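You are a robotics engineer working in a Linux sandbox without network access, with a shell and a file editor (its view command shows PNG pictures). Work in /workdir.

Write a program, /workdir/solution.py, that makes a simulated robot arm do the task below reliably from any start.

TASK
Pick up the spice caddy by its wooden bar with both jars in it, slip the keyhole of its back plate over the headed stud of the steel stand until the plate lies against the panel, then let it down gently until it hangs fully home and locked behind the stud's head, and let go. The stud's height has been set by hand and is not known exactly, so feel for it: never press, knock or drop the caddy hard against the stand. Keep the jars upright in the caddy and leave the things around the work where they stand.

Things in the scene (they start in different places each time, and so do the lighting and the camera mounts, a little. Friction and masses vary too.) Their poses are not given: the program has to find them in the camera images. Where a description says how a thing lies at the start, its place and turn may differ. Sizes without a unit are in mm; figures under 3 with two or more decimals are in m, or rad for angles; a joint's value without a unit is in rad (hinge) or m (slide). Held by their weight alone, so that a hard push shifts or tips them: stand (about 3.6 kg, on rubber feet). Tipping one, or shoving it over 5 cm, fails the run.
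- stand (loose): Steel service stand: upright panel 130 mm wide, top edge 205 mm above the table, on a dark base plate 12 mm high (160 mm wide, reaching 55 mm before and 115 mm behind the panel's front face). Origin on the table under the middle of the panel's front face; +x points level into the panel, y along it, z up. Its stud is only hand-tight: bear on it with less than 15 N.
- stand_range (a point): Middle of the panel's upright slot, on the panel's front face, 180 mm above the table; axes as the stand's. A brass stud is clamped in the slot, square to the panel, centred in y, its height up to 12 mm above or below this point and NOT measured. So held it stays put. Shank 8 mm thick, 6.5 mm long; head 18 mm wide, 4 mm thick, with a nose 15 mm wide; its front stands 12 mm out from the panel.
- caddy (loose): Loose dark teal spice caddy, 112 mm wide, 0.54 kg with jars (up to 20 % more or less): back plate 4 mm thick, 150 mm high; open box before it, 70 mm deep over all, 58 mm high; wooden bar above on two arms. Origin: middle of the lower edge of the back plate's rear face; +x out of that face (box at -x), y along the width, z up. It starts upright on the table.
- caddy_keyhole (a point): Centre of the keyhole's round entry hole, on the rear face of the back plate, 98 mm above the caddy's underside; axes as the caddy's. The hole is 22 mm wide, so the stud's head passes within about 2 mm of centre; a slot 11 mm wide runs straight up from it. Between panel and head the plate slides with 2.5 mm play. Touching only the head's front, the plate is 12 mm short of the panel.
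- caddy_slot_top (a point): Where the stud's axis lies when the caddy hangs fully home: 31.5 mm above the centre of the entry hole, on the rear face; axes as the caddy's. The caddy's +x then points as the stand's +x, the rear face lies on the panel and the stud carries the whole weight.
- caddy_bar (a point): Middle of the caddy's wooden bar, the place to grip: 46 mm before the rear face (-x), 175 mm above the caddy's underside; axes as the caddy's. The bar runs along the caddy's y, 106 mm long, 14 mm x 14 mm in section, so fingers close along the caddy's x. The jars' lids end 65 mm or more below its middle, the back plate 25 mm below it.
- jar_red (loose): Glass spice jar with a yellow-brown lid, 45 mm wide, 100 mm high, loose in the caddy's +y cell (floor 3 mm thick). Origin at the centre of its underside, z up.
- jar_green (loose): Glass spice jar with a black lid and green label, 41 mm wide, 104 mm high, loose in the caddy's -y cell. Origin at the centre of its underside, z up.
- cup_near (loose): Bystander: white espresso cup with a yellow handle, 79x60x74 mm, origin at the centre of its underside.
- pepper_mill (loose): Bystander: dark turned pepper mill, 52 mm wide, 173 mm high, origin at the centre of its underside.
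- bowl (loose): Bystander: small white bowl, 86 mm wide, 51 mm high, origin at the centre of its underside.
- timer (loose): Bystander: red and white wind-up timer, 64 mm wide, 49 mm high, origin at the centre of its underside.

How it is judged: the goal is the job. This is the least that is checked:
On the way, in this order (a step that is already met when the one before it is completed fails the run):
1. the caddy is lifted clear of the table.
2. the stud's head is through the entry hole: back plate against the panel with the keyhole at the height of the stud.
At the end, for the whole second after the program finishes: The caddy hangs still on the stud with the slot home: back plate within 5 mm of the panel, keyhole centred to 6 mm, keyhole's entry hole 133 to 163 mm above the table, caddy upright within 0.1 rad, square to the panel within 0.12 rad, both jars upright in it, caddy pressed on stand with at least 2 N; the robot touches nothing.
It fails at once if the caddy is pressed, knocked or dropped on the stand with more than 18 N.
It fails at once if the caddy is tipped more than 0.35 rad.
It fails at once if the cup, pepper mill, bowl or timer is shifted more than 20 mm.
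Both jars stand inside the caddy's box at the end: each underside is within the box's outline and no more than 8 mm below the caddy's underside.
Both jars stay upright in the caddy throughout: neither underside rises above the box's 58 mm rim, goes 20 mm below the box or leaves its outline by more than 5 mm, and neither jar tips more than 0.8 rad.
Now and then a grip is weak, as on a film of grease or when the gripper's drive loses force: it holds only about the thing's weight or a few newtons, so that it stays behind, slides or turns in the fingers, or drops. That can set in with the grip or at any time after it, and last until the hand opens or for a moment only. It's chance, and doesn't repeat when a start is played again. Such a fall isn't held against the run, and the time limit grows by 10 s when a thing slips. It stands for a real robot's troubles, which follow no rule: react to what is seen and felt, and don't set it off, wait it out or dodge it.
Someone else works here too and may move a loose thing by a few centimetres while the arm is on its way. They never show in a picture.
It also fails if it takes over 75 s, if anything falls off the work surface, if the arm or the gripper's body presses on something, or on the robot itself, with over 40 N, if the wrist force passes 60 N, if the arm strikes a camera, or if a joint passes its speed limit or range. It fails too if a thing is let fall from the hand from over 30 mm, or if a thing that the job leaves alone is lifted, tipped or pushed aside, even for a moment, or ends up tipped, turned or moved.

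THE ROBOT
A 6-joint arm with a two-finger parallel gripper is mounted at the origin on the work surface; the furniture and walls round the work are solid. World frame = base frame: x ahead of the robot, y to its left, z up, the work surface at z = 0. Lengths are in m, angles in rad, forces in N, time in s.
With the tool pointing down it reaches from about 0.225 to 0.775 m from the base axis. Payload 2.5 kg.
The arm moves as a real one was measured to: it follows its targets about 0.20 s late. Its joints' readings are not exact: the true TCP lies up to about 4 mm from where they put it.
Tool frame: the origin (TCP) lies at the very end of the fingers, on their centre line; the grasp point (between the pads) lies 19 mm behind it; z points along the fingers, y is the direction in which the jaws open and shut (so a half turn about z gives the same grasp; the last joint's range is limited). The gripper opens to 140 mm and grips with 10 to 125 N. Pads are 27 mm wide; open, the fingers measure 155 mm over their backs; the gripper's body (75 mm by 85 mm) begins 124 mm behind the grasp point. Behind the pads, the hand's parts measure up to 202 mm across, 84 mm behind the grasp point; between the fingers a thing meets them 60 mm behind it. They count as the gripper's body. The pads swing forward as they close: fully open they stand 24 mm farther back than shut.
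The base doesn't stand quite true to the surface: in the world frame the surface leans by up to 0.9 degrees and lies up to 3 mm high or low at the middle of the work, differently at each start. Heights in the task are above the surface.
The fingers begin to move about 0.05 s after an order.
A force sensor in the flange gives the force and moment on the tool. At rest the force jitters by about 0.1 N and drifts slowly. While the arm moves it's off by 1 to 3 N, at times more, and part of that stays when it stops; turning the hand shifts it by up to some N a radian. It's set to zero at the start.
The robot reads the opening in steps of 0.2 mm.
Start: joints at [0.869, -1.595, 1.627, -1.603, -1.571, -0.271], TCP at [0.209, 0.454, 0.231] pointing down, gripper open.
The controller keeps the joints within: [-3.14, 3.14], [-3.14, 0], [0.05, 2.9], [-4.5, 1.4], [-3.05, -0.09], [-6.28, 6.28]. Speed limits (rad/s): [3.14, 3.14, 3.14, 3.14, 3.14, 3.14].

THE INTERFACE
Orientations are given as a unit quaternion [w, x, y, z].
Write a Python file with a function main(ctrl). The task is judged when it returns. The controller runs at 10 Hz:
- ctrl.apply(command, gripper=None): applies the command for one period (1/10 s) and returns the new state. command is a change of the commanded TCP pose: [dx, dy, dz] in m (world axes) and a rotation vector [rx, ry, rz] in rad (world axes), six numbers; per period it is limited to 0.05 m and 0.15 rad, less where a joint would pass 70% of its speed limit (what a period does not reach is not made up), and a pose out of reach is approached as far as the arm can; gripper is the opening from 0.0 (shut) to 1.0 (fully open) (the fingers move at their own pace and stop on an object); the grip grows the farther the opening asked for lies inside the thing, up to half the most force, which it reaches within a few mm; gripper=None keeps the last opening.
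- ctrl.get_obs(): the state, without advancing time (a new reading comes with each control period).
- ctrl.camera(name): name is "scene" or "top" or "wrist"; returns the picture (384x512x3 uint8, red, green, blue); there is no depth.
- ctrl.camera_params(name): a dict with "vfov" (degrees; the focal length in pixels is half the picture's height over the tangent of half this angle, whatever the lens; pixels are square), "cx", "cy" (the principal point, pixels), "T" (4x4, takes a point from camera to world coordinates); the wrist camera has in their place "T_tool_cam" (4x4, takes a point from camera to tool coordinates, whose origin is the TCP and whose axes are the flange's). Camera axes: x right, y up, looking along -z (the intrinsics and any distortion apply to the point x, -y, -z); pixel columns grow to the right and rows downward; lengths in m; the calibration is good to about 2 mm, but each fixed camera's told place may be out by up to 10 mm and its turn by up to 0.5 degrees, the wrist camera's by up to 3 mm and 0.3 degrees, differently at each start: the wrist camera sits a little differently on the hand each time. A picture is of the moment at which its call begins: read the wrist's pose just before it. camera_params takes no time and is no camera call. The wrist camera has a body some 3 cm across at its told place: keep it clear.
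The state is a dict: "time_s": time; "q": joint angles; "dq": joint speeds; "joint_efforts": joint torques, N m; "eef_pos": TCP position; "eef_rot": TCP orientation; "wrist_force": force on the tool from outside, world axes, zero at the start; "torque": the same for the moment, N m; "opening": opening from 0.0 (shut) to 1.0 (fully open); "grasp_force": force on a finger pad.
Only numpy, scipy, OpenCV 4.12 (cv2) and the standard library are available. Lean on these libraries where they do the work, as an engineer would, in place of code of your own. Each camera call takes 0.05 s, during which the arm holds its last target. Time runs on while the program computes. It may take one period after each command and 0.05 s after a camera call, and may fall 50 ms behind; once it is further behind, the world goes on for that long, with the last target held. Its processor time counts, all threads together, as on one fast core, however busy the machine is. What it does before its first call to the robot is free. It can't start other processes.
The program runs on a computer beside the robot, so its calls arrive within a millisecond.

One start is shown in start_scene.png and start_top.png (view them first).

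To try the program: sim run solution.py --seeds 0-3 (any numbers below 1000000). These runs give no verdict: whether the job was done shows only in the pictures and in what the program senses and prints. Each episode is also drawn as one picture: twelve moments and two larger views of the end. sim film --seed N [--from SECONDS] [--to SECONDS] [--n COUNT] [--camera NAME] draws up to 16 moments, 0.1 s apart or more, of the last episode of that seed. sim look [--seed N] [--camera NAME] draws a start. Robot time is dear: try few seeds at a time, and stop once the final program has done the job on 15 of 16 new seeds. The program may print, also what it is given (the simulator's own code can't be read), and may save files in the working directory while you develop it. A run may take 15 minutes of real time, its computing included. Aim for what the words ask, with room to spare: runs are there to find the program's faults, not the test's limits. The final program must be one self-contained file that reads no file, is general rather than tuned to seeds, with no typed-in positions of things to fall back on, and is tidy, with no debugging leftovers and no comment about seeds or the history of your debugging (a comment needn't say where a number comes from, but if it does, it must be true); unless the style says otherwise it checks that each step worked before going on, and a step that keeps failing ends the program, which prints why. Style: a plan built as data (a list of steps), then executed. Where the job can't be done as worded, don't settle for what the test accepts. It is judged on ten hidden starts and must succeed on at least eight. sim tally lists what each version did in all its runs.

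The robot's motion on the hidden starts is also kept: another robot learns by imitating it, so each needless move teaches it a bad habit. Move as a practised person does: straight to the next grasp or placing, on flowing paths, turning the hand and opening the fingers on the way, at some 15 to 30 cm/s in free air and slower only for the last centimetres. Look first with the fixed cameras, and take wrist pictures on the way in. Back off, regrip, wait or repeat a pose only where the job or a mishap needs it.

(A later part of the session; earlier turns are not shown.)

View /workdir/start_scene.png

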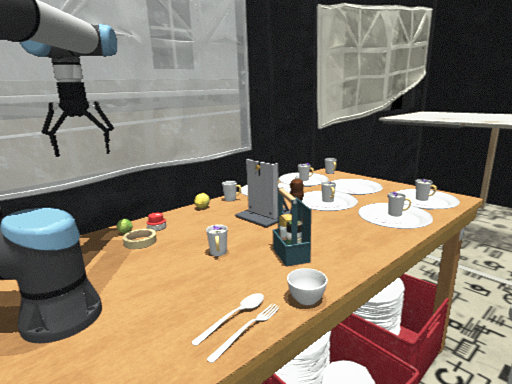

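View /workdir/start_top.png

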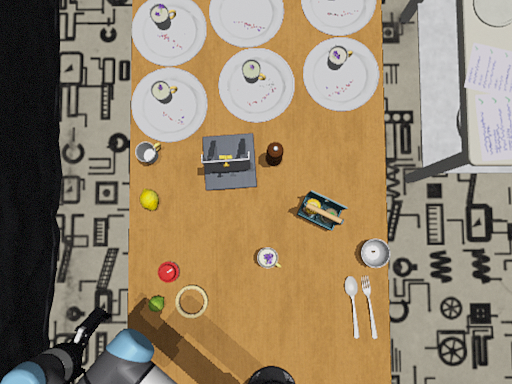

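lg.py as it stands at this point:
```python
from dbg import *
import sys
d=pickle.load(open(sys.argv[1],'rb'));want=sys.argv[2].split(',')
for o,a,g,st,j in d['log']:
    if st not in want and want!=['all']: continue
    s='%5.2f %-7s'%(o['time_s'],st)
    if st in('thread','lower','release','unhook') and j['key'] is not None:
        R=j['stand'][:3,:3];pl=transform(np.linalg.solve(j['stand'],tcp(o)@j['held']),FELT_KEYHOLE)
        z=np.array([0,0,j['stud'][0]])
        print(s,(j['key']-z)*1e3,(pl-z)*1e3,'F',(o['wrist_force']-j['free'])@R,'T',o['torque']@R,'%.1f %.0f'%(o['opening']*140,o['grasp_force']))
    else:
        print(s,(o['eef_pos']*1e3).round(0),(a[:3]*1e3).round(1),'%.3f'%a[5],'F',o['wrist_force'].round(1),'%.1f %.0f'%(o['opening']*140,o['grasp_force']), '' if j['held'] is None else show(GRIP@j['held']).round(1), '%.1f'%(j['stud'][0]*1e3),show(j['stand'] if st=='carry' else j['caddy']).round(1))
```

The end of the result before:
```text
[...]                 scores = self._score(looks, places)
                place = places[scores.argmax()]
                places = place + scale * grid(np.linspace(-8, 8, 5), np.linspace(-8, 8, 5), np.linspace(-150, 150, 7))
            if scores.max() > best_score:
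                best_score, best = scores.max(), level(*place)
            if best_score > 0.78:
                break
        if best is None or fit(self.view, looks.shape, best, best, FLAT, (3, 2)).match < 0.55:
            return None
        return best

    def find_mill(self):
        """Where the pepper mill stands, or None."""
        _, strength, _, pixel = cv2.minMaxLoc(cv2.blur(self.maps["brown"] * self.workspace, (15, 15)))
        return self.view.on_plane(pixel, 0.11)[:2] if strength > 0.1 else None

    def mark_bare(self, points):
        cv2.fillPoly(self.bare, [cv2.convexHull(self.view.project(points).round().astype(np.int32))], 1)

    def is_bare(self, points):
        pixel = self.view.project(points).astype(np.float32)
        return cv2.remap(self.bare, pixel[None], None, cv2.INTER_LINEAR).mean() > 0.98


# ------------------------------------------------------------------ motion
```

```bash
cd /workdir && python3 lg.py data/run_219050398.pkl carry | tail -25; cat p_job.py
```

```bash
cd /workdir && cat p_head.py p_mot.py; sim tally
```

```text
 5.05 carry   [539.  86. 261.] [ -5.8 -24.3  -0. ] 0.063 F [-0.3  1.1 -4.5] 10.9 65 [-1.7  0.1 -0.2  0.1 -0.3 -0. ] 180.0 [ 620.7 -227.8    0.     0.     0.     0. ]
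 5.20 carry   [529.  56. 261.] [ -5.1 -24.4   1.7] 0.067 F [ 0.2  1.3 -5.3] 10.9 65 [-3.5  0.6 -5.   0.2  0.2  0.1] 180.0 [ 620.7 -227.8    0.     0.     0.     0. ]
 5.35 carry   [523.  29. 261.] [ -2.2 -45.6  -3.9] 0.111 F [ 0.8  3.8 -5.2] 10.9 65 [-3.5  0.8 -5.   0.3  0.2  0. ] 180.0 [ 635.  -240.3  -10.2    1.5   -0.5    0.6]
 5.45 carry   [521.   1. 260.] [ -4.6 -41.8  -2.2] 0.106 F [-0.3  2.7 -5. ] 10.9 65 [-3.5  0.8 -5.   0.3  0.2  0. ] 180.0 [ 635.  -240.3  -10.2    1.5   -0.5    0.6]
 5.55 carry   [518. -35. 258.] [ -3.7 -27.   -1.1] 0.064 F [-0.9 -0.4 -5.5] 10.9 65 [-3.5  0.8 -5.   0.3  0.2  0. ] 180.0 [ 635.  -240.3  -10.2    1.5   -0.5    0.6]
 5.65 carry   [514. -68. 256.] [ -4.4 -25.9  -0.6] 0.056 F [-0.3 -0.4 -4.9] 10.9 65 [-3.5  0.8 -5.   0.3  0.2  0. ] 180.0 [ 635.  -240.3  -10.2    1.5   -0.5    0.6]
 5.80 carry   [ 508. -106.  255.] [ -5.2 -24.   -0.1] 0.045 F [ 0.7 -0.  -5.7] 10.9 65 [-3.5  0.7 -5.   0.3  0.2  0. ] 180.0 [ 634.3 -239.    -9.8    1.3   -0.5    0.6]
 5.90 carry   [ 504. -127.  254.] [ -8.1 -36.3  -0. ] 0.043 F [-0.   1.9 -4.9] 10.9 65 [-3.5  0.7 -5.   0.3  0.2  0. ] 180.0 [ 634.3 -239.    -9.8    1.3   -0.5    0.6]
 6.05 carry   [ 496. -164.  254.] [ -5.  -20.1   0.6] 0.008 F [ 0.1 -0.6 -5.3] 10.9 65 [-3.6  0.8 -5.1  0.3  0.3  0. ] 180.0 [ 633.6 -238.2   -8.9    1.1   -0.5    0.6]
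 6.20 carry   [ 490. -191.  255.] [ -0.7 -21.7   0.3] 0.000 F [-0.9 -0.7 -5.4] 10.9 65 [-3.5  0.8 -5.1  0.3  0.3 -0. ] 180.0 [ 633.2 -237.4   -8.     1.    -0.4    0.5]
 6.35 carry   [ 487. -213.  255.] [  8.5 -12.6  -2.9] 0.000 F [-1.2 -1.4 -5. ] 10.9 65 [-3.6  0.8 -5.1  0.3  0.3 -0. ] 175.5 [ 632.5 -236.9   -7.     1.    -0.4    0.5]
 6.50 carry   [ 492. -229.  253.] [14.1 -4.8 -1.3] -0.000 F [-1.6 -1.4 -5.1] 10.9 65 [-3.6  0.7 -5.1  0.3  0.3 -0. ] 175.6 [ 631.3 -236.5   -5.3    0.9   -0.4    0.5]
 6.65 carry   [ 503. -237.  252.] [ 9.3 -0.3 -0.1] 0.000 F [ 0.1 -1.3 -5.2] 10.9 65 [-3.6  0.7 -5.1  0.3  0.3 -0.1] 175.5 [ 630.5 -236.2   -3.9    0.9   -0.4    0.5]
 6.80 carry   [ 513. -240.  251.] [ 7.1  0.2 -0.4] 0.000 F [-0.7 -1.3 -5.5] 10.9 65 [-3.6  0.7 -5.2  0.3  0.3 -0.1] 175.5 [ 630.5 -236.1   -4.     0.9   -0.4    0.5]
 6.95 carry   [ 522. -240.  251.] [ 6.5  0.1 -0.6] 0.000 F [-0.4 -1.3 -4.8] 10.9 65 [-3.6  0.7 -5.2  0.3  0.3 -0.1] 175.5 [ 630.2 -236.1   -3.8    0.9   -0.4    0.5]
 7.10 carry   [ 528. -240.  250.] [ 6.1 -0.  -1.2] 0.000 F [-0.4 -0.9 -4.8] 10.9 65 [-3.6  0.6 -5.2  0.3  0.3 -0.1] 175.5 [ 630.1 -236.2   -3.8    0.9   -0.4    0.5]
 7.25 carry   [ 535. -240.  249.] [ 5.7 -0.  -1.8] 0.000 F [-0.6 -1.3 -5.1] 10.9 65 [-3.6  0.7 -5.2  0.3  0.3 -0.1] 175.5 [ 630.1 -236.2   -3.9    0.9   -0.4    0.5]
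 7.40 carry   [ 541. -240.  248.] [ 5.2  0.  -2.2] 0.000 F [-3.  -1.1 -4.3] 10.9 65 [-3.6  0.7 -5.2  0.3  0.3 -0.1] 175.5 [ 630.1 -236.1   -4.     0.9   -0.4    0.5]
 7.55 carry   [ 543. -241.  245.] [-19.1  -8.6  -0.3] -0.001 F [-9.6 -0.1 -3.1] 10.9 66 [-4.   0.6 -5.2  0.3  0.4 -0.1] 175.5 [ 598.2 -251.    -4.3    0.8   -0.4    0.5]
 7.70 carry   [ 535. -246.  245.] [-7.5 -3.5  0.2] 0.002 F [ 0.1 -1.3 -4.8] 10.9 65 [-9.2  0.7 -6.8  0.3  2.2 -0.3] 175.5 [ 598.5 -250.9   -4.2    0.8   -0.5    0.5]
 7.85 carry   [ 526. -251.  244.] [ 1.1 -1.4 -2.5] -0.001 F [-0.9 -1.2 -5.2] 10.9 65 [-6.2  0.7 -6.3  0.3  1.5 -0.1] 175.5 [ 598.1 -250.9   -4.3    0.8   -0.5    0.5]
 8.00 carry   [ 524. -253.  243.] [ 3.  -0.5 -2.7] -0.001 F [-0.1 -1.1 -5. ] 10.9 65 [-5.2  0.6 -6.   0.3  1.1 -0.1] 175.5 [ 598.3 -250.9   -4.5    0.8   -0.5    0.5]
 8.15 carry   [ 525. -254.  240.] [ 3.  -0.3 -2.1] -0.000 F [-0.4 -0.8 -5. ] 10.9 65 [-4.7  0.6 -5.9  0.3  1.  -0. ] 175.5 [ 598.3 -251.    -4.4    0.8   -0.4    0.5]
 8.30 carry   [ 528. -254.  238.] [ 2.4 -0.1 -1.7] -0.001 F [-0.8 -1.2 -5. ] 10.9 65 [-4.5  0.6 -5.8  0.3  0.9 -0. ] 175.5 [ 598.4 -251.    -4.6    0.8   -0.4    0.5]
 8.45 carry   [ 530. -255.  236.] [ 0.3  0.1 -0.1] 0.000 F [ 0.1 -1.1 -5.4] 10.9 65 [-4.3  0.6 -5.8  0.3  0.8 -0. ] 175.5 [ 598.3 -250.9   -4.6    0.8   -0.4    0.5]
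# ----------------------------------------------------------------- the job

GRIP = pose([[0, 1, 0], [1, 0, 0], [0, 0, -1]], (-0.046, 0, 0.175 - 0.019))    # the TCP in the caddy's frame
KEYHOLE = np.array([0, 0, 0.098])
FELT_KEYHOLE = KEYHOLE + (1.7 * MM, 0, -1.8 * MM)    # with the edge fits' offset, as measured by touch
SLOT_LENGTH = 0.0315
OPEN = 0.060                # clears the bar, and keeps the fingers off the back plate
TRAVEL_HEIGHT = 0.285       # of the empty fingers' tips: well above the stand
CARRY_HEIGHT = 0.105        # of the caddy's underside: above cup, bowl and timer
CARRY_TURN = (0.15, 0.8)    # the part of the carrying path over which the hand turns
VIEW_GAP = 0.110            # plate to panel, where the caddy swings in line with the stud
FEEL_GAP = 0.019            # plate to panel, where the arm starts to feel its way
SAG = 0.5 * MM              # of the arm under the caddy's weight
STIFFNESS = 5 / MM          # of arm and grip against a push on the back plate, N/m
LEVER = 0.37                # from the force sensor down to the keyhole
FIRM = 25                   # N on a pad, below which the grip counts as weak
PRESS = 2.5                 # N, with which the plate feels for the stud and the panel
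# Where the keyhole is slid (y, z in mm from where the stud was seen) while the plate rests on the stud's head.
SEARCH = [(0, 5), (0, -5), (4, -5), (4, 5), (-4, 5), (-4, -5), (0, -8), (0, -14), (0, 14)]
CADDY_HULL = np.vstack([frame(-76, 6, 62, [0, 58]), frame(-60, 6, 62, [185])])
FOOTPRINT = grid(np.linspace(-95, 25, 13), np.linspace(-80, 80, 17), [0])
STAND_UPRIGHTS = np.vstack([grid([-12], [0], [0]), frame(0, 90, 65, [0])])
STAND_BASE = frame(-55, 115, 80, [0])


def clearance(places, yaws, obstacles):
    """Level distance from the caddy, for each place of its bar and its turn, to the nearest obstacle point."""
    dx, dy = (obstacles[:, :2] - places[:, None, :2]).transpose(2, 0, 1)
    cos, sin = np.cos(yaws)[..., None], np.sin(yaws)[..., None]
    ahead = np.abs(cos * dx + sin * dy - 0.011) - 0.035
    aside = np.abs(cos * dy - sin * dx) - 0.056
    return (np.hypot(ahead.clip(0), aside.clip(0)) + np.maximum(ahead, aside).clip(None, 0)).min(1)


def give(force):
    """A small step that yields to a sideways force."""
    return np.clip((force - np.clip(force, -0.8, 0.8)) * 0.12 * MM, -0.5 * MM, 0.5 * MM)


class Job:
    """What is known about the work, and the steps that do it."""

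    def __init__(self, ctrl):
        self.arm = Arm(ctrl)
        self.home = self.arm.tcp
        self.overhead = self.mill = None
        self.caddy = self.stand = None      # Tracks in the world
        self.held = None                    # Track of the caddy in the tool frame
        self.table = None                   # a pose on the table top: the caddy's when first gripped
        self.stud = STUD_RANGE.mean()       # height on the panel
        self.sightings = []                 # of that height, each with its variance
        self.sliding = False                # whether the caddy had shifted in the last picture
        self.seen = {}                      # shape -> the TCP's pose at its last wrist fix
        self.last_picture = -np.inf
        self.last_opening = 0.0             # at the last picture; a slide in the fingers changes it a little
        self.empty_force = None             # upward wrist force just before the fingers closed
        self.free_load = None               # force and moment with the caddy hanging free before the stud
        self.keyhole = None                 # where the keyhole is sent, in the stand's frame

    # ---- seeing

    def _picture(self, interval=0.0):
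        """A wrist view, unless the last one is more recent than the interval."""
        if self.arm.time - self.last_picture < interval - 0.01:
            return None
        self.last_picture, self.last_opening = self.arm.time, self.arm.opening
        return self.arm.wrist_view()

    def _held_picture(self, interval):
        """As _picture, but at once if there is a sign of slipping."""
        suspect = self.sliding or abs(self.arm.opening - self.last_opening) > 0.15 * MM
        return self._picture(0.0 if suspect else interval)

    def _track(self, view, shape, track, span=0.06, turn=0.35):
        """Refine a standing thing's pose, searching round its place if it is not there."""
        if not shape.in_sight(view, track.T):
            return False
        fix = fit(view, shape, track.T, track.T, LOOSE) if shape in self.seen else None
        if fix is None or fix.match < 0.65 or track.disagrees(fix):
            upright = level(*track.T[:2, 3], yaw_of(track.T), track.T[2, 3])
            T = sweep(view, shape, upright, span, turn)
            found = fit(view, shape, T, T, ON_TABLE)
            if found.match < 0.8:
                found = fit(view, shape, found.T, found.T, LOOSE, (7, 4, 3, 2))
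            fix = found if fix is None or found.match > fix.match else fix
            if fix.match < 0.65:
                if fix.match < 0.4:
                    self.seen.pop(shape, None)
                return False
        if shape in self.seen:
            track.loosen(spread(*[0.0002 + 0.01 * extent(apart(self.seen[shape], self.arm.tcp))] * 6))
            if track.disagrees(fix):
                track.loosen(PUSHED)
            track.fuse(fix)
        else:
            track.T, track.cov = fix.T, fix.cov
        self.seen[shape] = self.arm.tcp
        return True

    def _track_stud(self, view):
        if sighting := sight_stud(view, self.stand.T):
            self.sightings.append(sighting)
            heights, variances = np.transpose(self.sightings)
            self.stud = np.percentile(heights, 50, weights=1 / variances, method="inverted_cdf")

    def _track_held(self, view, refine=True):
        """Bring the caddy's pose in the hand up to date; returns whether it has shifted there."""
        T = self.arm.tcp @ self.held.T
        fix = fit(view, CADDY, T, T, LOOSE, (4, 2))
        if fix.match < 0.55:
            bar = pose(pos=(0, 0, 0.175))
            slips = [(0, 0, -0.012, 0, 0, 0), (0, 0, -0.026, 0, 0, 0), (0, 0, 0, 0.12, 0, 0), (0, 0, 0, -0.12, 0, 0)]
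            starts = [T @ bar @ twist(slip) @ np.linalg.inv(bar) for slip in slips]
            fix = max([fix] + [fit(view, CADDY, S, S, LOOSE, (8, 4, 2)) for S in starts], key=lambda f: f.match)
        view.blockers.append((fix.T, CADDY.boxes))
        if refine and fix.match < 0.3:
            raise Mishap("slip", "the caddy is not where the fingers took it")
        fix = fix._replace(T=np.linalg.solve(self.arm.tcp, fix.T))
        self.held.loosen(spread(*[0.0002] * 3, *[0.0007] * 3))
        move = np.linalg.norm(transform(fix.T, KEYHOLE) - transform(self.held.T, KEYHOLE))
        doubt = np.sqrt(np.trace((self.held.cov + fix.cov)[:3, :3]))
        if fix.match > 0.5 and move > 1.2 * MM + 1.5 * doubt:
            self.held = Track(fix.T, fix.cov)
            return True
        if refine and fix.match > 0.75:
            self.held.fuse(fix)
        return False

    def _watch_hold(self, view, refine=True):
        """A single small slip is allowed for; one that goes on, or leaves a poor hold, calls for a new grip."""
        before, self.sliding = self.sliding, self._track_held(view, refine)
        off = between(GRIP, np.linalg.inv(self.held.T))
        if self.sliding and (before or abs(off[2]) > 10 * MM or np.abs(off[3:]).max() > 0.1):
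            raise Mishap("slip", "the caddy is slipping in the fingers")

    def _obstacles(self):
        """Points on the outlines of the things that reach up to the carried caddy."""
        points = transform(self.stand.T, STAND_UPRIGHTS)[:, :2]
        if self.mill is None:
            return points
        angles = np.linspace(0, 2 * np.pi, 8, endpoint=False)
        return np.vstack([points, self.mill + 0.026 * np.c_[np.cos(angles), np.sin(angles)]])

    # ---- feeling

    def _check_grip(self, firm=True):
        self.caddy = Track(self.arm.tcp @ self.held.T, LOOSE)
        if self.arm.opening < 5 * MM:
            raise Mishap("lost", "the bar left the fingers")
        if firm and self.arm.squeeze < FIRM:
            raise Mishap("slip", "the grip lost its force")

    def _hand_for(self, keyhole):
        """The target that puts the keyhole at a point of the stand's frame, with the plate parallel to the panel."""
        return shifted(self.stand.T @ pose(pos=keyhole - FELT_KEYHOLE) @ np.linalg.inv(self.held.T), z=SAG)

    def _place(self):
        """Where the keyhole is, in the stand's frame."""
        return transform(np.linalg.solve(self.stand.T, self.arm.tcp @ self.held.T), FELT_KEYHOLE)

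    def _feel(self, step, firm=True):
        """Move the caddy by a step and return the contact force, both in the stand's axes."""
        self.keyhole = self.keyhole + step
        change = apart(self.arm.target, self._hand_for(self.keyhole))
        self.arm.send(moved(self.arm.target, change * min(1, 3.5 * MM / (extent(change) + 1e-9))))
        self._check_grip(firm)
        force, moment = (np.array([self.arm.force, self.arm.torque]) - self.free_load) @ self.stand.T[:3, :3]
        # Over the long lever, the moment tells the level forces far more cleanly than the force reading does.
        return np.array([(GRIP[0, 3] * force[2] - moment[1]) / LEVER, moment[0] / LEVER, force[2]])

    # ---- the steps of the job

    def survey(self):
        """Find the caddy, the stand and the pepper mill from above."""
        self.overhead = Overhead(self.arm.top_view())
        caddy, stand = self.overhead.find(CADDY_LOOKS), self.overhead.find(STAND_LOOKS)
        if caddy is None or stand is None:
            raise Mishap("unseen", f"the {'caddy' if caddy is None else 'stand'} is not upright in the top picture")
        self.caddy, self.stand = Track(caddy, ON_TABLE), Track(stand, ON_TABLE)
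        self.mill = self.overhead.find_mill()
        self.overhead.mark_bare(transform(caddy, CADDY_HULL))
        self.seen.clear()

    def reach(self):
        """Swing over the bar and down round it, guided by the wrist camera."""
        arm, goal = self.arm, self.caddy.T @ GRIP
        start, end = arm.target[:3, 3], goal[:3, 3]
        off = between(goal, arm.target)
        if np.linalg.norm(off[:2]) > 0.15:
            bends = [(np.r_[(0.7 * start + 0.3 * end)[:2], TRAVEL_HEIGHT], 0.1), (np.r_[end[:2], TRAVEL_HEIGHT], 0.07)]
        elif abs(off[0]) < 0.03 and abs(off[1]) < 0.012 and abs(off[5]) < 0.2:    # already astride the bar
            bends = []
        else:
            bends = [(np.r_[point[:2], max(start[2], end[2] + 0.07)], 0.025) for point in (start, end)]
        forces = [arm.force[2]]

        def watch(left):
            forces.append(arm.force[2])
            if forces[-1] - min(forces[-4:]) > 10:
                raise Mishap("lost", "the fingers met something on the way down")
            if 0.2 < left < 2 and CADDY.in_sight(arm.wrist_camera(), self.caddy.T):
                if view := self._picture(0.15 if left < 1.4 else 0.35):
                    self._track(view, CADDY, self.caddy)

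        path = Path(arm.target, rounded(start, bends, end), goal, 0.30, turn=(0, 0.7), ending=(0.045, 0.09))
        arm.follow(path, OPEN, watch, lambda: (self.caddy.T @ GRIP, CADDY in self.seen), gate=0.045 if bends else 0)

    def grip(self):
        """Close on the bar."""
        arm = self.arm
        for _ in range(5):
            if extent(apart(arm.tcp, arm.target)) < 6 * MM:
                break
            arm.send()
        self.empty_force = arm.force[2]
        for _ in range(6):
            arm.send(opening=0.0)
            if arm.squeeze > 40:
                break
        if not 8 * MM < arm.opening < 18 * MM or arm.squeeze < FIRM:
            raise Mishap("lost", "the fingers did not close firmly on the bar")
        self.held = Track(np.linalg.solve(arm.tcp, self.caddy.T), self.caddy.cov)
        self.held.loosen(spread(0.005, 0.002, 0.001, 0.01, 0.02, 0.04))
        self.sliding = False
        if self.table is None:
            self.table = self.caddy.T

    def _route(self, goal):
        """The shortest of a fan of carrying paths that keeps well clear of the stand and the mill."""
        start, end = self.arm.target[:3, 3], goal[:3, 3]
        height = max(CARRY_HEIGHT + GRIP[2, 3], end[2] + 0.02)
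        back = -np.r_[self.stand.T[:2, 0], 0]
        depth, aside = self._place()[:2]
        under_stud = -0.016 < depth < 0.01 and abs(aside) < 0.08
        leave = [(start + 0.02 * back + (0, 0, 0.005), 0.01)] if under_stud else []
        lifted = np.r_[(start + 0.02 * back * under_stud)[:2], height]
        entry = np.r_[(end + (VIEW_GAP - FEEL_GAP) * back)[:2], height]
        arrive = [(entry, 0.045), (end + 0.022 * back + (0, 0, 0.013), 0.015)]    # stays high: the cup may be below
        vias = [lifted + share * (entry - lifted) + way * back
                for share in (0.0, 0.25, 0.5, 0.75) for way in (0.03, 0.06, 0.10, 0.15, 0.20)]
        detours = [[]] + [[(via, 0.08)] for via in vias if np.linalg.norm(via[:2]) > 0.28]
        routes = [rounded(start, [*leave, (lifted, 0.06), *detour, *arrive], end) for detour in detours]
        yaw, turn, obstacles = yaw_of(self.caddy.T), apart(self.arm.target, goal)[5], self._obstacles()

        def cost(points):
            room = clearance(points, yaw + turn * ease(np.linspace(0, 1, len(points)), *CARRY_TURN), obstacles)
            from_start, to_end = (np.linalg.norm((points - p)[:, :2], axis=1) for p in (start, end))
            wanted = np.minimum(room[0] + 0.3 * from_start, room[-1] + 0.5 * to_end).clip(None, 0.06)
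            return np.linalg.norm(np.diff(points, axis=0), axis=1).sum() + 8 * (wanted - room).max()

        return min(routes, key=cost)

    def carry(self):
        """Lift the caddy and bring its keyhole before the stud."""
        arm, self.keyhole = self.arm, self._place()
        depth, aside, height = self.keyhole
        if self.free_load is not None and depth > -13 * MM and abs(aside) < 0.01 and height > self.stud - 0.04:
            raise Mishap("hooked", "the caddy is still on the stud")
        self.seen.pop(STAND, None)

        def aim():
            return self._hand_for(np.array([-FEEL_GAP, 0, self.stud])), STAND in self.seen

        def watch(left):
            self._check_grip()
            if left > 0 and (view := self._held_picture(0.15 if left < 2.2 else 0.45)):
                self._watch_hold(view)
                if self._track(view, STAND, self.stand):
                    self._track_stud(view)

        goal = aim()[0]
        # The ending is slow enough to stop in time if the stand is pushed towards the caddy.
        path = Path(arm.target, self._route(goal), goal, 0.25, CARRY_TURN, 0.01, accel=0.5, ending=(0.03, 0.05))
        arm.follow(path, None, watch, aim, gate=0.04)

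    def thread(self):
        """Feel forward until the plate lies on the panel, sliding over the stud's head if that is in the way."""
        self.keyhole = np.array([-FEEL_GAP, 0, self.stud])
        self.free_load = np.array([self.arm.force, self.arm.torque])
        for _ in range(4):
            self._feel(np.array([1.0 * MM, 0, 0]))
            self.free_load = (self.free_load + [self.arm.force, self.arm.torque]) / 2
        search = [self.keyhole[1:] + np.array(spot) * MM for spot in SEARCH]
        force, on_head, pressed = np.zeros(3), None, 0
        for _ in range(220):
            if view := self._held_picture(1.0):
                self._watch_hold(view, refine=False)
            press, depth = -force[0], self._place()[0]
            pressed = pressed + 1 if press > 0.4 * PRESS else 0
            if pressed and depth > -2.5 * MM:
                self.keyhole[0] = depth - press / STIFFNESS + 0.4 * MM
                return
            if np.linalg.norm(force) > 10 or depth > 6 * MM or (on_head is None and pressed > 25):
                break
            if on_head is not None and depth > on_head + 1.0 * MM:
                on_head, pressed = None, 0
            elif on_head is None and pressed >= 3 and depth < -8.5 * MM:
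                on_head = depth
            lead = 2.5 * MM if press < 0.5 else 0.5 * MM + (PRESS - press) / STIFFNESS
            step = np.r_[min(0.8 * MM, depth + lead - self.keyhole[0]), give(force[1:])]
            if on_head is not None:
                if not search:
                    break
                way = search[0] - self.keyhole[1:]
                if np.linalg.norm(way) < 0.8 * MM or -force[1:] @ way > 3 * np.linalg.norm(way):
                    search.pop(0)
                else:
                    step[1:] = 0.8 * MM * way / np.linalg.norm(way)
            force = self._feel(step)
        raise Mishap("missed", "the stud's head did not pass through the keyhole")

    def lower(self):
        """Let the caddy down along the panel until the stud takes its weight."""
        home, step = self.stud - SLOT_LENGTH, np.array([0, 0, -1.0 * MM])
        for tick in range(70):
            force = self._feel(step, firm=False)
            stopped_short = force[2] > 3 and self._place()[2] > home + 4 * MM
            if view := self._held_picture(0.0 if stopped_short else np.inf):
                before = self._place()
                self.sliding = self._track_held(view, refine=False)
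                self.keyhole = self.keyhole + self._place() - before
            if force[2] > 3:
                if self._place()[2] > home + 4 * MM and self.arm.squeeze >= FIRM:
                    raise Mishap("jammed", f"the caddy stopped {(self._place()[2] - home) / MM:.0f} mm short of home")
                return
            left = self.keyhole[2] - home
            if left < -8 * MM:
                raise Mishap("missed", "the stud never took the caddy's weight")
            speed = np.interp(left / MM, [3, 9, 21, 24], [0.7, 3, 3, 1.2]) * MM
            step = np.r_[give(force[:2]) * (tick > 1), -speed * min(1, 0.3 * (4.5 - force[2]))]
        raise Mishap("jammed", "the caddy did not slide down the slot")

    def release(self):
        """Let go, rise clear, and see that the caddy hangs home."""
        self.arm.send(self.arm.tcp, opening=0.045)
        self.arm.send()
        self.arm.go(shifted(self.arm.target, z=0.075))
        hung = self.stand.T @ pose(pos=(0, 0, self.stud - SLOT_LENGTH) - FELT_KEYHOLE)
        fix = fit(self._picture(), CADDY, hung, hung, LOOSE)
        off = between(hung, fix.T)
        if fix.match < 0.45 or np.abs(off[:3]).max() > 6 * MM or np.abs(off[3:]).max() > 0.08:
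            raise Mishap("lost", "the caddy is not seen hanging home")

    # ---- the steps that follow a mishap

    def unhook(self):
        """Raise the keyhole to the stud again."""
        for _ in range(40):
            rise = self.stud - self.keyhole[2]
            if rise <= 0:
                return
            if self._feel(np.array([0, 0, min(rise, 1.2 * MM)]), firm=False)[2] < -4:
                return

    def draw_back(self):
        """Draw the plate straight back off the stud."""
        while self.keyhole[0] > -FEEL_GAP:
            speed = 1.0 if self.keyhole[0] > -8 * MM else 2.5
            if self._feel(np.array([-speed * MM, 0, 0]), firm=False)[0] > 3:
                raise Mishap("hooked", "the plate is behind the stud's head")

    def _resting_place(self):
        """The nearest pose on bare table that the caddy can be carried straight to."""
        here = np.linalg.solve(self.table, self.caddy.T)
        below = self.table @ level(*here[:2, 3], yaw_of(here))
        if here[2, 3] < 0.05 and np.linalg.norm(here[:2, 3]) < 0.015:
            return below
        yaw, start, obstacles = yaw_of(below), self.arm.target[:3, 3], self._obstacles()
        low = np.vstack([obstacles, transform(self.stand.T, STAND_BASE)[:, :2]])
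        for shift in sorted(grid(np.arange(-200, 201, 20), np.arange(-200, 201, 20), [0]), key=np.linalg.norm):
            spot = below @ pose(pos=shift)
            end = (spot @ GRIP)[:3, 3]
            if (0.3 < np.linalg.norm(end[:2]) < 0.72 and clearance(end[None], yaw, low)[0] > 0.03
                    and self.overhead.is_bare(transform(spot, FOOTPRINT))):
                room = clearance(np.linspace(start, end, 12), yaw, obstacles)
                if room.min() > min(room[0] - MM, 0.025):
                    return spot
        raise Mishap("crowded", "there is no bare place to set the caddy down")

    def set_down(self):
        """Stand the caddy on the table, to grip it afresh."""
        arm, spot = self.arm, self._resting_place()

        def aim():
            return shifted(spot @ np.linalg.inv(self.held.T), z=0.01), True

        def landed(_=None):
            if view := self._held_picture(0.5):
                self.sliding = self._track_held(view, refine=False)
            self._check_grip(firm=False)
            return arm.force[2] > self.empty_force - 1.5 and self.caddy.T[2, 3] - spot[2, 3] < 0.02

        goal = aim()[0]
        if arm.target[2, 3] > goal[2, 3] and not landed():
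            far = np.linalg.norm(apart(arm.target, goal)[:2]) > 0.02
            above = np.r_[goal[:2, 3], max(arm.target[2, 3], goal[2, 3] + CARRY_HEIGHT - 0.02)]
            arm.go(goal, [above] if far else [], 0.2, watch=landed, aim=aim)
        while not landed() and self.caddy.T[2, 3] > spot[2, 3] - 5 * MM:
            arm.send(shifted(arm.target, z=-1.5 * MM))

    def find_again(self):
        """Open the hand and find the caddy: where it was let go, or on the table below."""
        self.arm.send(self.arm.tcp, OPEN)
        for _ in range(3):
            self.arm.send()
        view, last = self._picture(), self.caddy.T
        fix = fit(view, CADDY, last, last, LOOSE, (7, 4, 3, 2))
        if fix.match > 0.75:
            self.caddy, self.seen[CADDY] = Track(fix.T, fix.cov), self.arm.tcp
            return
        self.seen.pop(CADDY, None)
        height = 0.0 if self.table is None else self.table[2, 3]
        self.caddy = Track(level(*last[:2, 3], yaw_of(last), height), ON_TABLE)
        if not self._track(view, CADDY, self.caddy, span=0.09, turn=0.6):
            raise Mishap("unseen", "the caddy is not upright below the hand")

    def step_aside(self):
        """Take the arm out of the top camera's way."""
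        start, end = self.arm.target[:3, 3], self.home[:3, 3]
        if np.linalg.norm(end - start) < 0.1:
            self.arm.send()
        else:
            self.arm.go(shifted(self.home, z=TRAVEL_HEIGHT - end[2]), [np.r_[start[:2], TRAVEL_HEIGHT]], 0.3, OPEN)


# ---------------------------------------------------------------- the plan

Step = namedtuple("Step", "name action then mishaps")

PLAN = [
    Step("survey", Job.survey, "reach", {"unseen": "step aside"}),
    Step("reach", Job.reach, "grip", {"unseen": "step aside", "lost": "find again"}),
    Step("grip", Job.grip, "carry", {"lost": "find again"}),
    Step("carry", Job.carry, "thread", {"slip": "set down", "lost": "find again", "unseen": "carry",
                                        "hooked": "unhook"}),
    Step("thread", Job.thread, "lower", {"slip": "back off to regrip", "lost": "release", "missed": "back off"}),
    Step("lower", Job.lower, "release", {"lost": "release", "jammed": "unhook", "missed": "unhook"}),
    Step("release", Job.release, None, {"lost": "find again"}),

    Step("unhook", Job.unhook, "back off", {"lost": "release"}),
    Step("back off", Job.draw_back, "carry", {"hooked": "lower", "lost": "release"}),
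    Step("back off to regrip", Job.draw_back, "set down", {"hooked": "lower", "lost": "release"}),
    Step("set down", Job.set_down, "find again", {"lost": "find again", "crowded": "carry", "unseen": "set down"}),
    Step("find again", Job.find_again, "reach", {"unseen": "step aside"}),
    Step("step aside", Job.step_aside, "survey", {}),
]
TRIES = 4


def main(ctrl):
    job, steps, failures = Job(ctrl), {step.name: step for step in PLAN}, Counter()
    step = PLAN[0]
    while step:
        try:
            step.action(job)
            step = steps.get(step.then)
        except Mishap as mishap:
            print(f"{job.arm.time:.1f} s, {step.name}: {mishap}")
            failures[step.name] += 1
            if failures[step.name] >= TRIES or mishap.kind not in step.mishaps:
                print(f"Giving up: '{step.name}' keeps failing.")
                return
            step = steps[step.mishaps[mishap.kind]]
    print(f"{job.arm.time:.1f} s: the caddy hangs home on the stud.")
```

```text
"""Hang the spice caddy on the stand's stud.

The top camera finds the caddy, the stand and the pepper mill.  On the way, the wrist camera fits
box models to their edges; it sees the held caddy and the stud in one picture, so the errors of
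camera and arm largely cancel.  Threading and lowering are done by feel.  PLAN, at the end of the
file, lists the steps and says where to resume after each kind of mishap.
"""
from collections import Counter, namedtuple
from functools import cached_property

import cv2
import numpy as np
from scipy.spatial.transform import Rotation

MM = 1e-3
PERIOD = 0.1
FULL_OPENING = 0.140
PICTURE = (512, 384)




# ------------------------------------------------------------------ motion

class Mishap(Exception):
    """A step did not work; `kind` selects where the plan resumes."""

    def __init__(self, kind, why):
        super().__init__(why)
        self.kind = kind


def rounded(start, bends, end, count=120):
    """Evenly spaced points on a line by way of bends, each a corner and the length over which it is rounded off."""
    corners = np.array([start, *(corner for corner, _ in bends), end])
    legs = np.maximum(np.linalg.norm(np.diff(corners, axis=0), axis=1), 1e-6)
    want = np.array([0, *(length for _, length in bends), 0])
    share = np.minimum(1, legs / np.maximum(want[:-1] + want[1:], 1e-6)) / legs
    t = np.linspace(0, 1, 16)[:, None]
    line = [corners[:1]]
    for k, corner in enumerate(corners[1:-1], 1):
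        before = (corners[k - 1] - corner) * want[k] * share[k - 1]
        after = (corners[k + 1] - corner) * want[k] * share[k]
        line.append(corner + before * (1 - t) ** 2 + after * t ** 2)
    line = np.vstack(line + [corners[-1:]])
    along = np.r_[0, np.cumsum(np.linalg.norm(np.diff(line, axis=0), axis=1))]
    return np.stack([np.interp(np.linspace(0, along[-1], count), along, axis) for axis in line.T], 1)


def ease(value, low, high):
    """Rises smoothly from 0 to 1 as the value goes from low to high."""
    u = np.clip((value - low) / (high - low + 1e-9), 0, 1)
    return u * u * (3 - 2 * u)


class Path:
    """A timed path of the hand, eased at its ends, in its bends and over its last centimetres.

    The hand turns from the start's orientation to the goal's between the two shares of the length in `turn`.
    `ending` gives the speed limits at the end and 5 cm before it.
    """

    def __init__(self, start, points, goal, speed, turn=(0, 1), end_speed=0.0, accel=0.7, ending=(0.035, 0.2)):
        self.start, self.points, self.goal = start, points, goal
        self.turn = ease(np.linspace(0, 1, len(points)), *turn)[:, None] * apart(start, goal)[3:]
        steps = np.diff(points, axis=0)
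        ds = max(np.linalg.norm(steps, axis=1).mean(), 1e-6)
        self.left = ds * np.arange(len(points))[::-1]
        bend = np.r_[0, np.linalg.norm(np.diff(steps, axis=0), axis=1) / ds ** 2, 0]
        spin = np.linalg.norm(np.gradient(self.turn, axis=0), axis=1) / ds
        limits = [np.sqrt(accel / (bend + 1e-6)), 0.9 / (spin + 1e-6),
                  np.interp(self.left, [0, 0.05, 0.11], [*ending, speed])]
        v = np.min(limits, axis=0).clip(0, speed)
        v[0], v[-1] = 0, end_speed
        gaps = np.abs(self.left[:, None] - self.left)
        v = np.sqrt((v ** 2 + 2 * accel * gaps).min(1))
        self.times = np.r_[0, np.cumsum(2 * ds / (v[1:] + v[:-1]))]

    def at(self, time):
        change = np.c_[self.points - self.points[0], self.turn]
        return moved(self.start, np.array([np.interp(time, self.times, column) for column in change.T]))

    def time_with(self, left):
        """The time at which this much of the path is left."""
        return np.interp(left, self.left[::-1], self.times[::-1])


class Arm:
    def __init__(self, ctrl):
        self.ctrl = ctrl
        self._read(ctrl.get_obs())
        self.target = self.tcp

    def _read(self, state):
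        self.tcp = pose(Rotation.from_quat(state["eef_rot"], scalar_first=True).as_matrix(), state["eef_pos"])
        self.time, self.force, self.torque = state["time_s"], np.array(state["wrist_force"]), np.array(state["torque"])
        self.opening, self.squeeze = state["opening"] * FULL_OPENING, state["grasp_force"]

    def send(self, target=None, opening=None):
        """Head for a pose for one period."""
        change = np.zeros(6) if target is None else apart(self.target, target)
        change /= max(1, np.linalg.norm(change[:3]) / 0.048, np.linalg.norm(change[3:]) / 0.14)
        self.target = moved(self.target, change)
        self._read(self.ctrl.apply(change, None if opening is None else opening / FULL_OPENING))

    def wrist_camera(self):
        params = self.ctrl.camera_params("wrist")
        return Camera(params, self.tcp @ params["T_tool_cam"], [(self.tcp, hand_boxes(self.opening))])

    def wrist_view(self):
        return View(self.wrist_camera(), self.ctrl.camera("wrist"))

    def top_view(self):
        params = self.ctrl.camera_params("top")
        return View(Camera(params, params["T"]), self.ctrl.camera("top"))

    def go(self, goal, via=(), speed=0.25, opening=None, watch=None, aim=None):
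        points = rounded(self.target[:3, 3], [(corner, 0.05) for corner in via], goal[:3, 3])
        self.follow(Path(self.target, points, goal, speed), opening, watch, aim)

    def follow(self, path, opening=None, watch=None, aim=None, gate=0.0):
        """Run along a path; watch(seconds left) is called each period and may end the run by returning True.

        aim() gives the goal as now known and whether it is confirmed.  The path is drawn over to
        it on the way, and the last `gate` metres are not entered until that is done.
        """
        clock, correction, slew = 0.0, np.zeros(6), 0.15
        gate_time, deadline = path.time_with(gate), self.time + path.times[-1] + 2.5
        dt, pending = PERIOD, 0.0
        while clock < path.times[-1] or pending > 0.5 * MM:
            advance = dt
            if aim:
                goal, confirmed = aim()
                error = apart(moved(path.goal, correction), goal)
                part = min(0.6 if clock < path.times[-1] - 2 * dt else 1, slew * dt / (extent(error) + 1e-9))
                correction = apart(path.goal, moved(moved(path.goal, correction), part * error))
                pending = extent(error) * (1 - part)
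                if not confirmed or pending > 4 * MM:
                    advance *= np.clip((gate_time - clock) / (pending / slew + 3 * dt), 0, 1)
            clock += advance
            before = self.time
            self.send(moved(path.at(clock), correction * ease(clock, 0.15 * gate_time, 0.7 * gate_time)), opening)
            dt = np.clip(self.time - before, PERIOD, 0.16)
            if self.time > deadline:
                raise Mishap("unseen", "the wrist camera could not confirm the goal")
            if watch and watch(path.times[-1] - clock):
                return


versions 1-3: 14 runs
version 4, dev.py: 2 runs, on seeds 0-1; peak wrist force 8 N, highest fall 0 mm, largest shift of a thing to be left alone 0 mm
version 5, dev.py: 6 runs, on seeds 2-7; peak wrist force 8 N, highest fall 0 mm, largest shift of a thing to be left alone 0 mm
version 6, dev.py: 7 runs, on seeds 2-8; peak wrist force 7 N, highest fall 0 mm, largest shift of a thing to be left alone 0 mm
version 7, dev.py: 4 runs, on seeds 9-12; peak wrist force 9 N, highest fall 1 mm, largest shift of a thing to be left alone 0 mm
version 8, dev.py: 1 runs, on seeds 12; peak wrist force 6 N, highest fall 0 mm, largest shift of a thing to be left alone 0 mm
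version 9, dev.py: 1 runs, on seeds 0; peak wrist force 8 N, highest fall 1 mm, largest shift of a thing to be left alone 0 mm
version 10, dev.py: 1 runs, on seeds 1; peak wrist force 7 N, highest fall 71 mm, largest shift of a thing to be left alone 0 mm
version 11, dev.py: 1 runs, on seeds 4; peak wrist force 9 N, highest fall 45 mm, largest shift of a thing to be left alone 0 mm
version 12, dev.py: 1 runs, on seeds 5; peak wrist force 13 N, highest fall 19 mm, largest shift of a thing to be left alone 0 mm
version 13, dev.py: 1 runs, on seeds 7; peak wrist force 11 N, highest fall 2 mm, largest shift of a thing to be left alone 0 mm
version 14, dev.py: 8 runs, on seeds 20-27; peak wrist force 8 N, highest fall 0 mm, largest shift of a thing to be left alone 0 mm
version 15, dev.py: 2 runs, on seeds 24,27; peak wrist force 10 N, highest fall 1 mm, largest shift of a thing to be left alone 0 mm
The program as it stands hasn't run.
```

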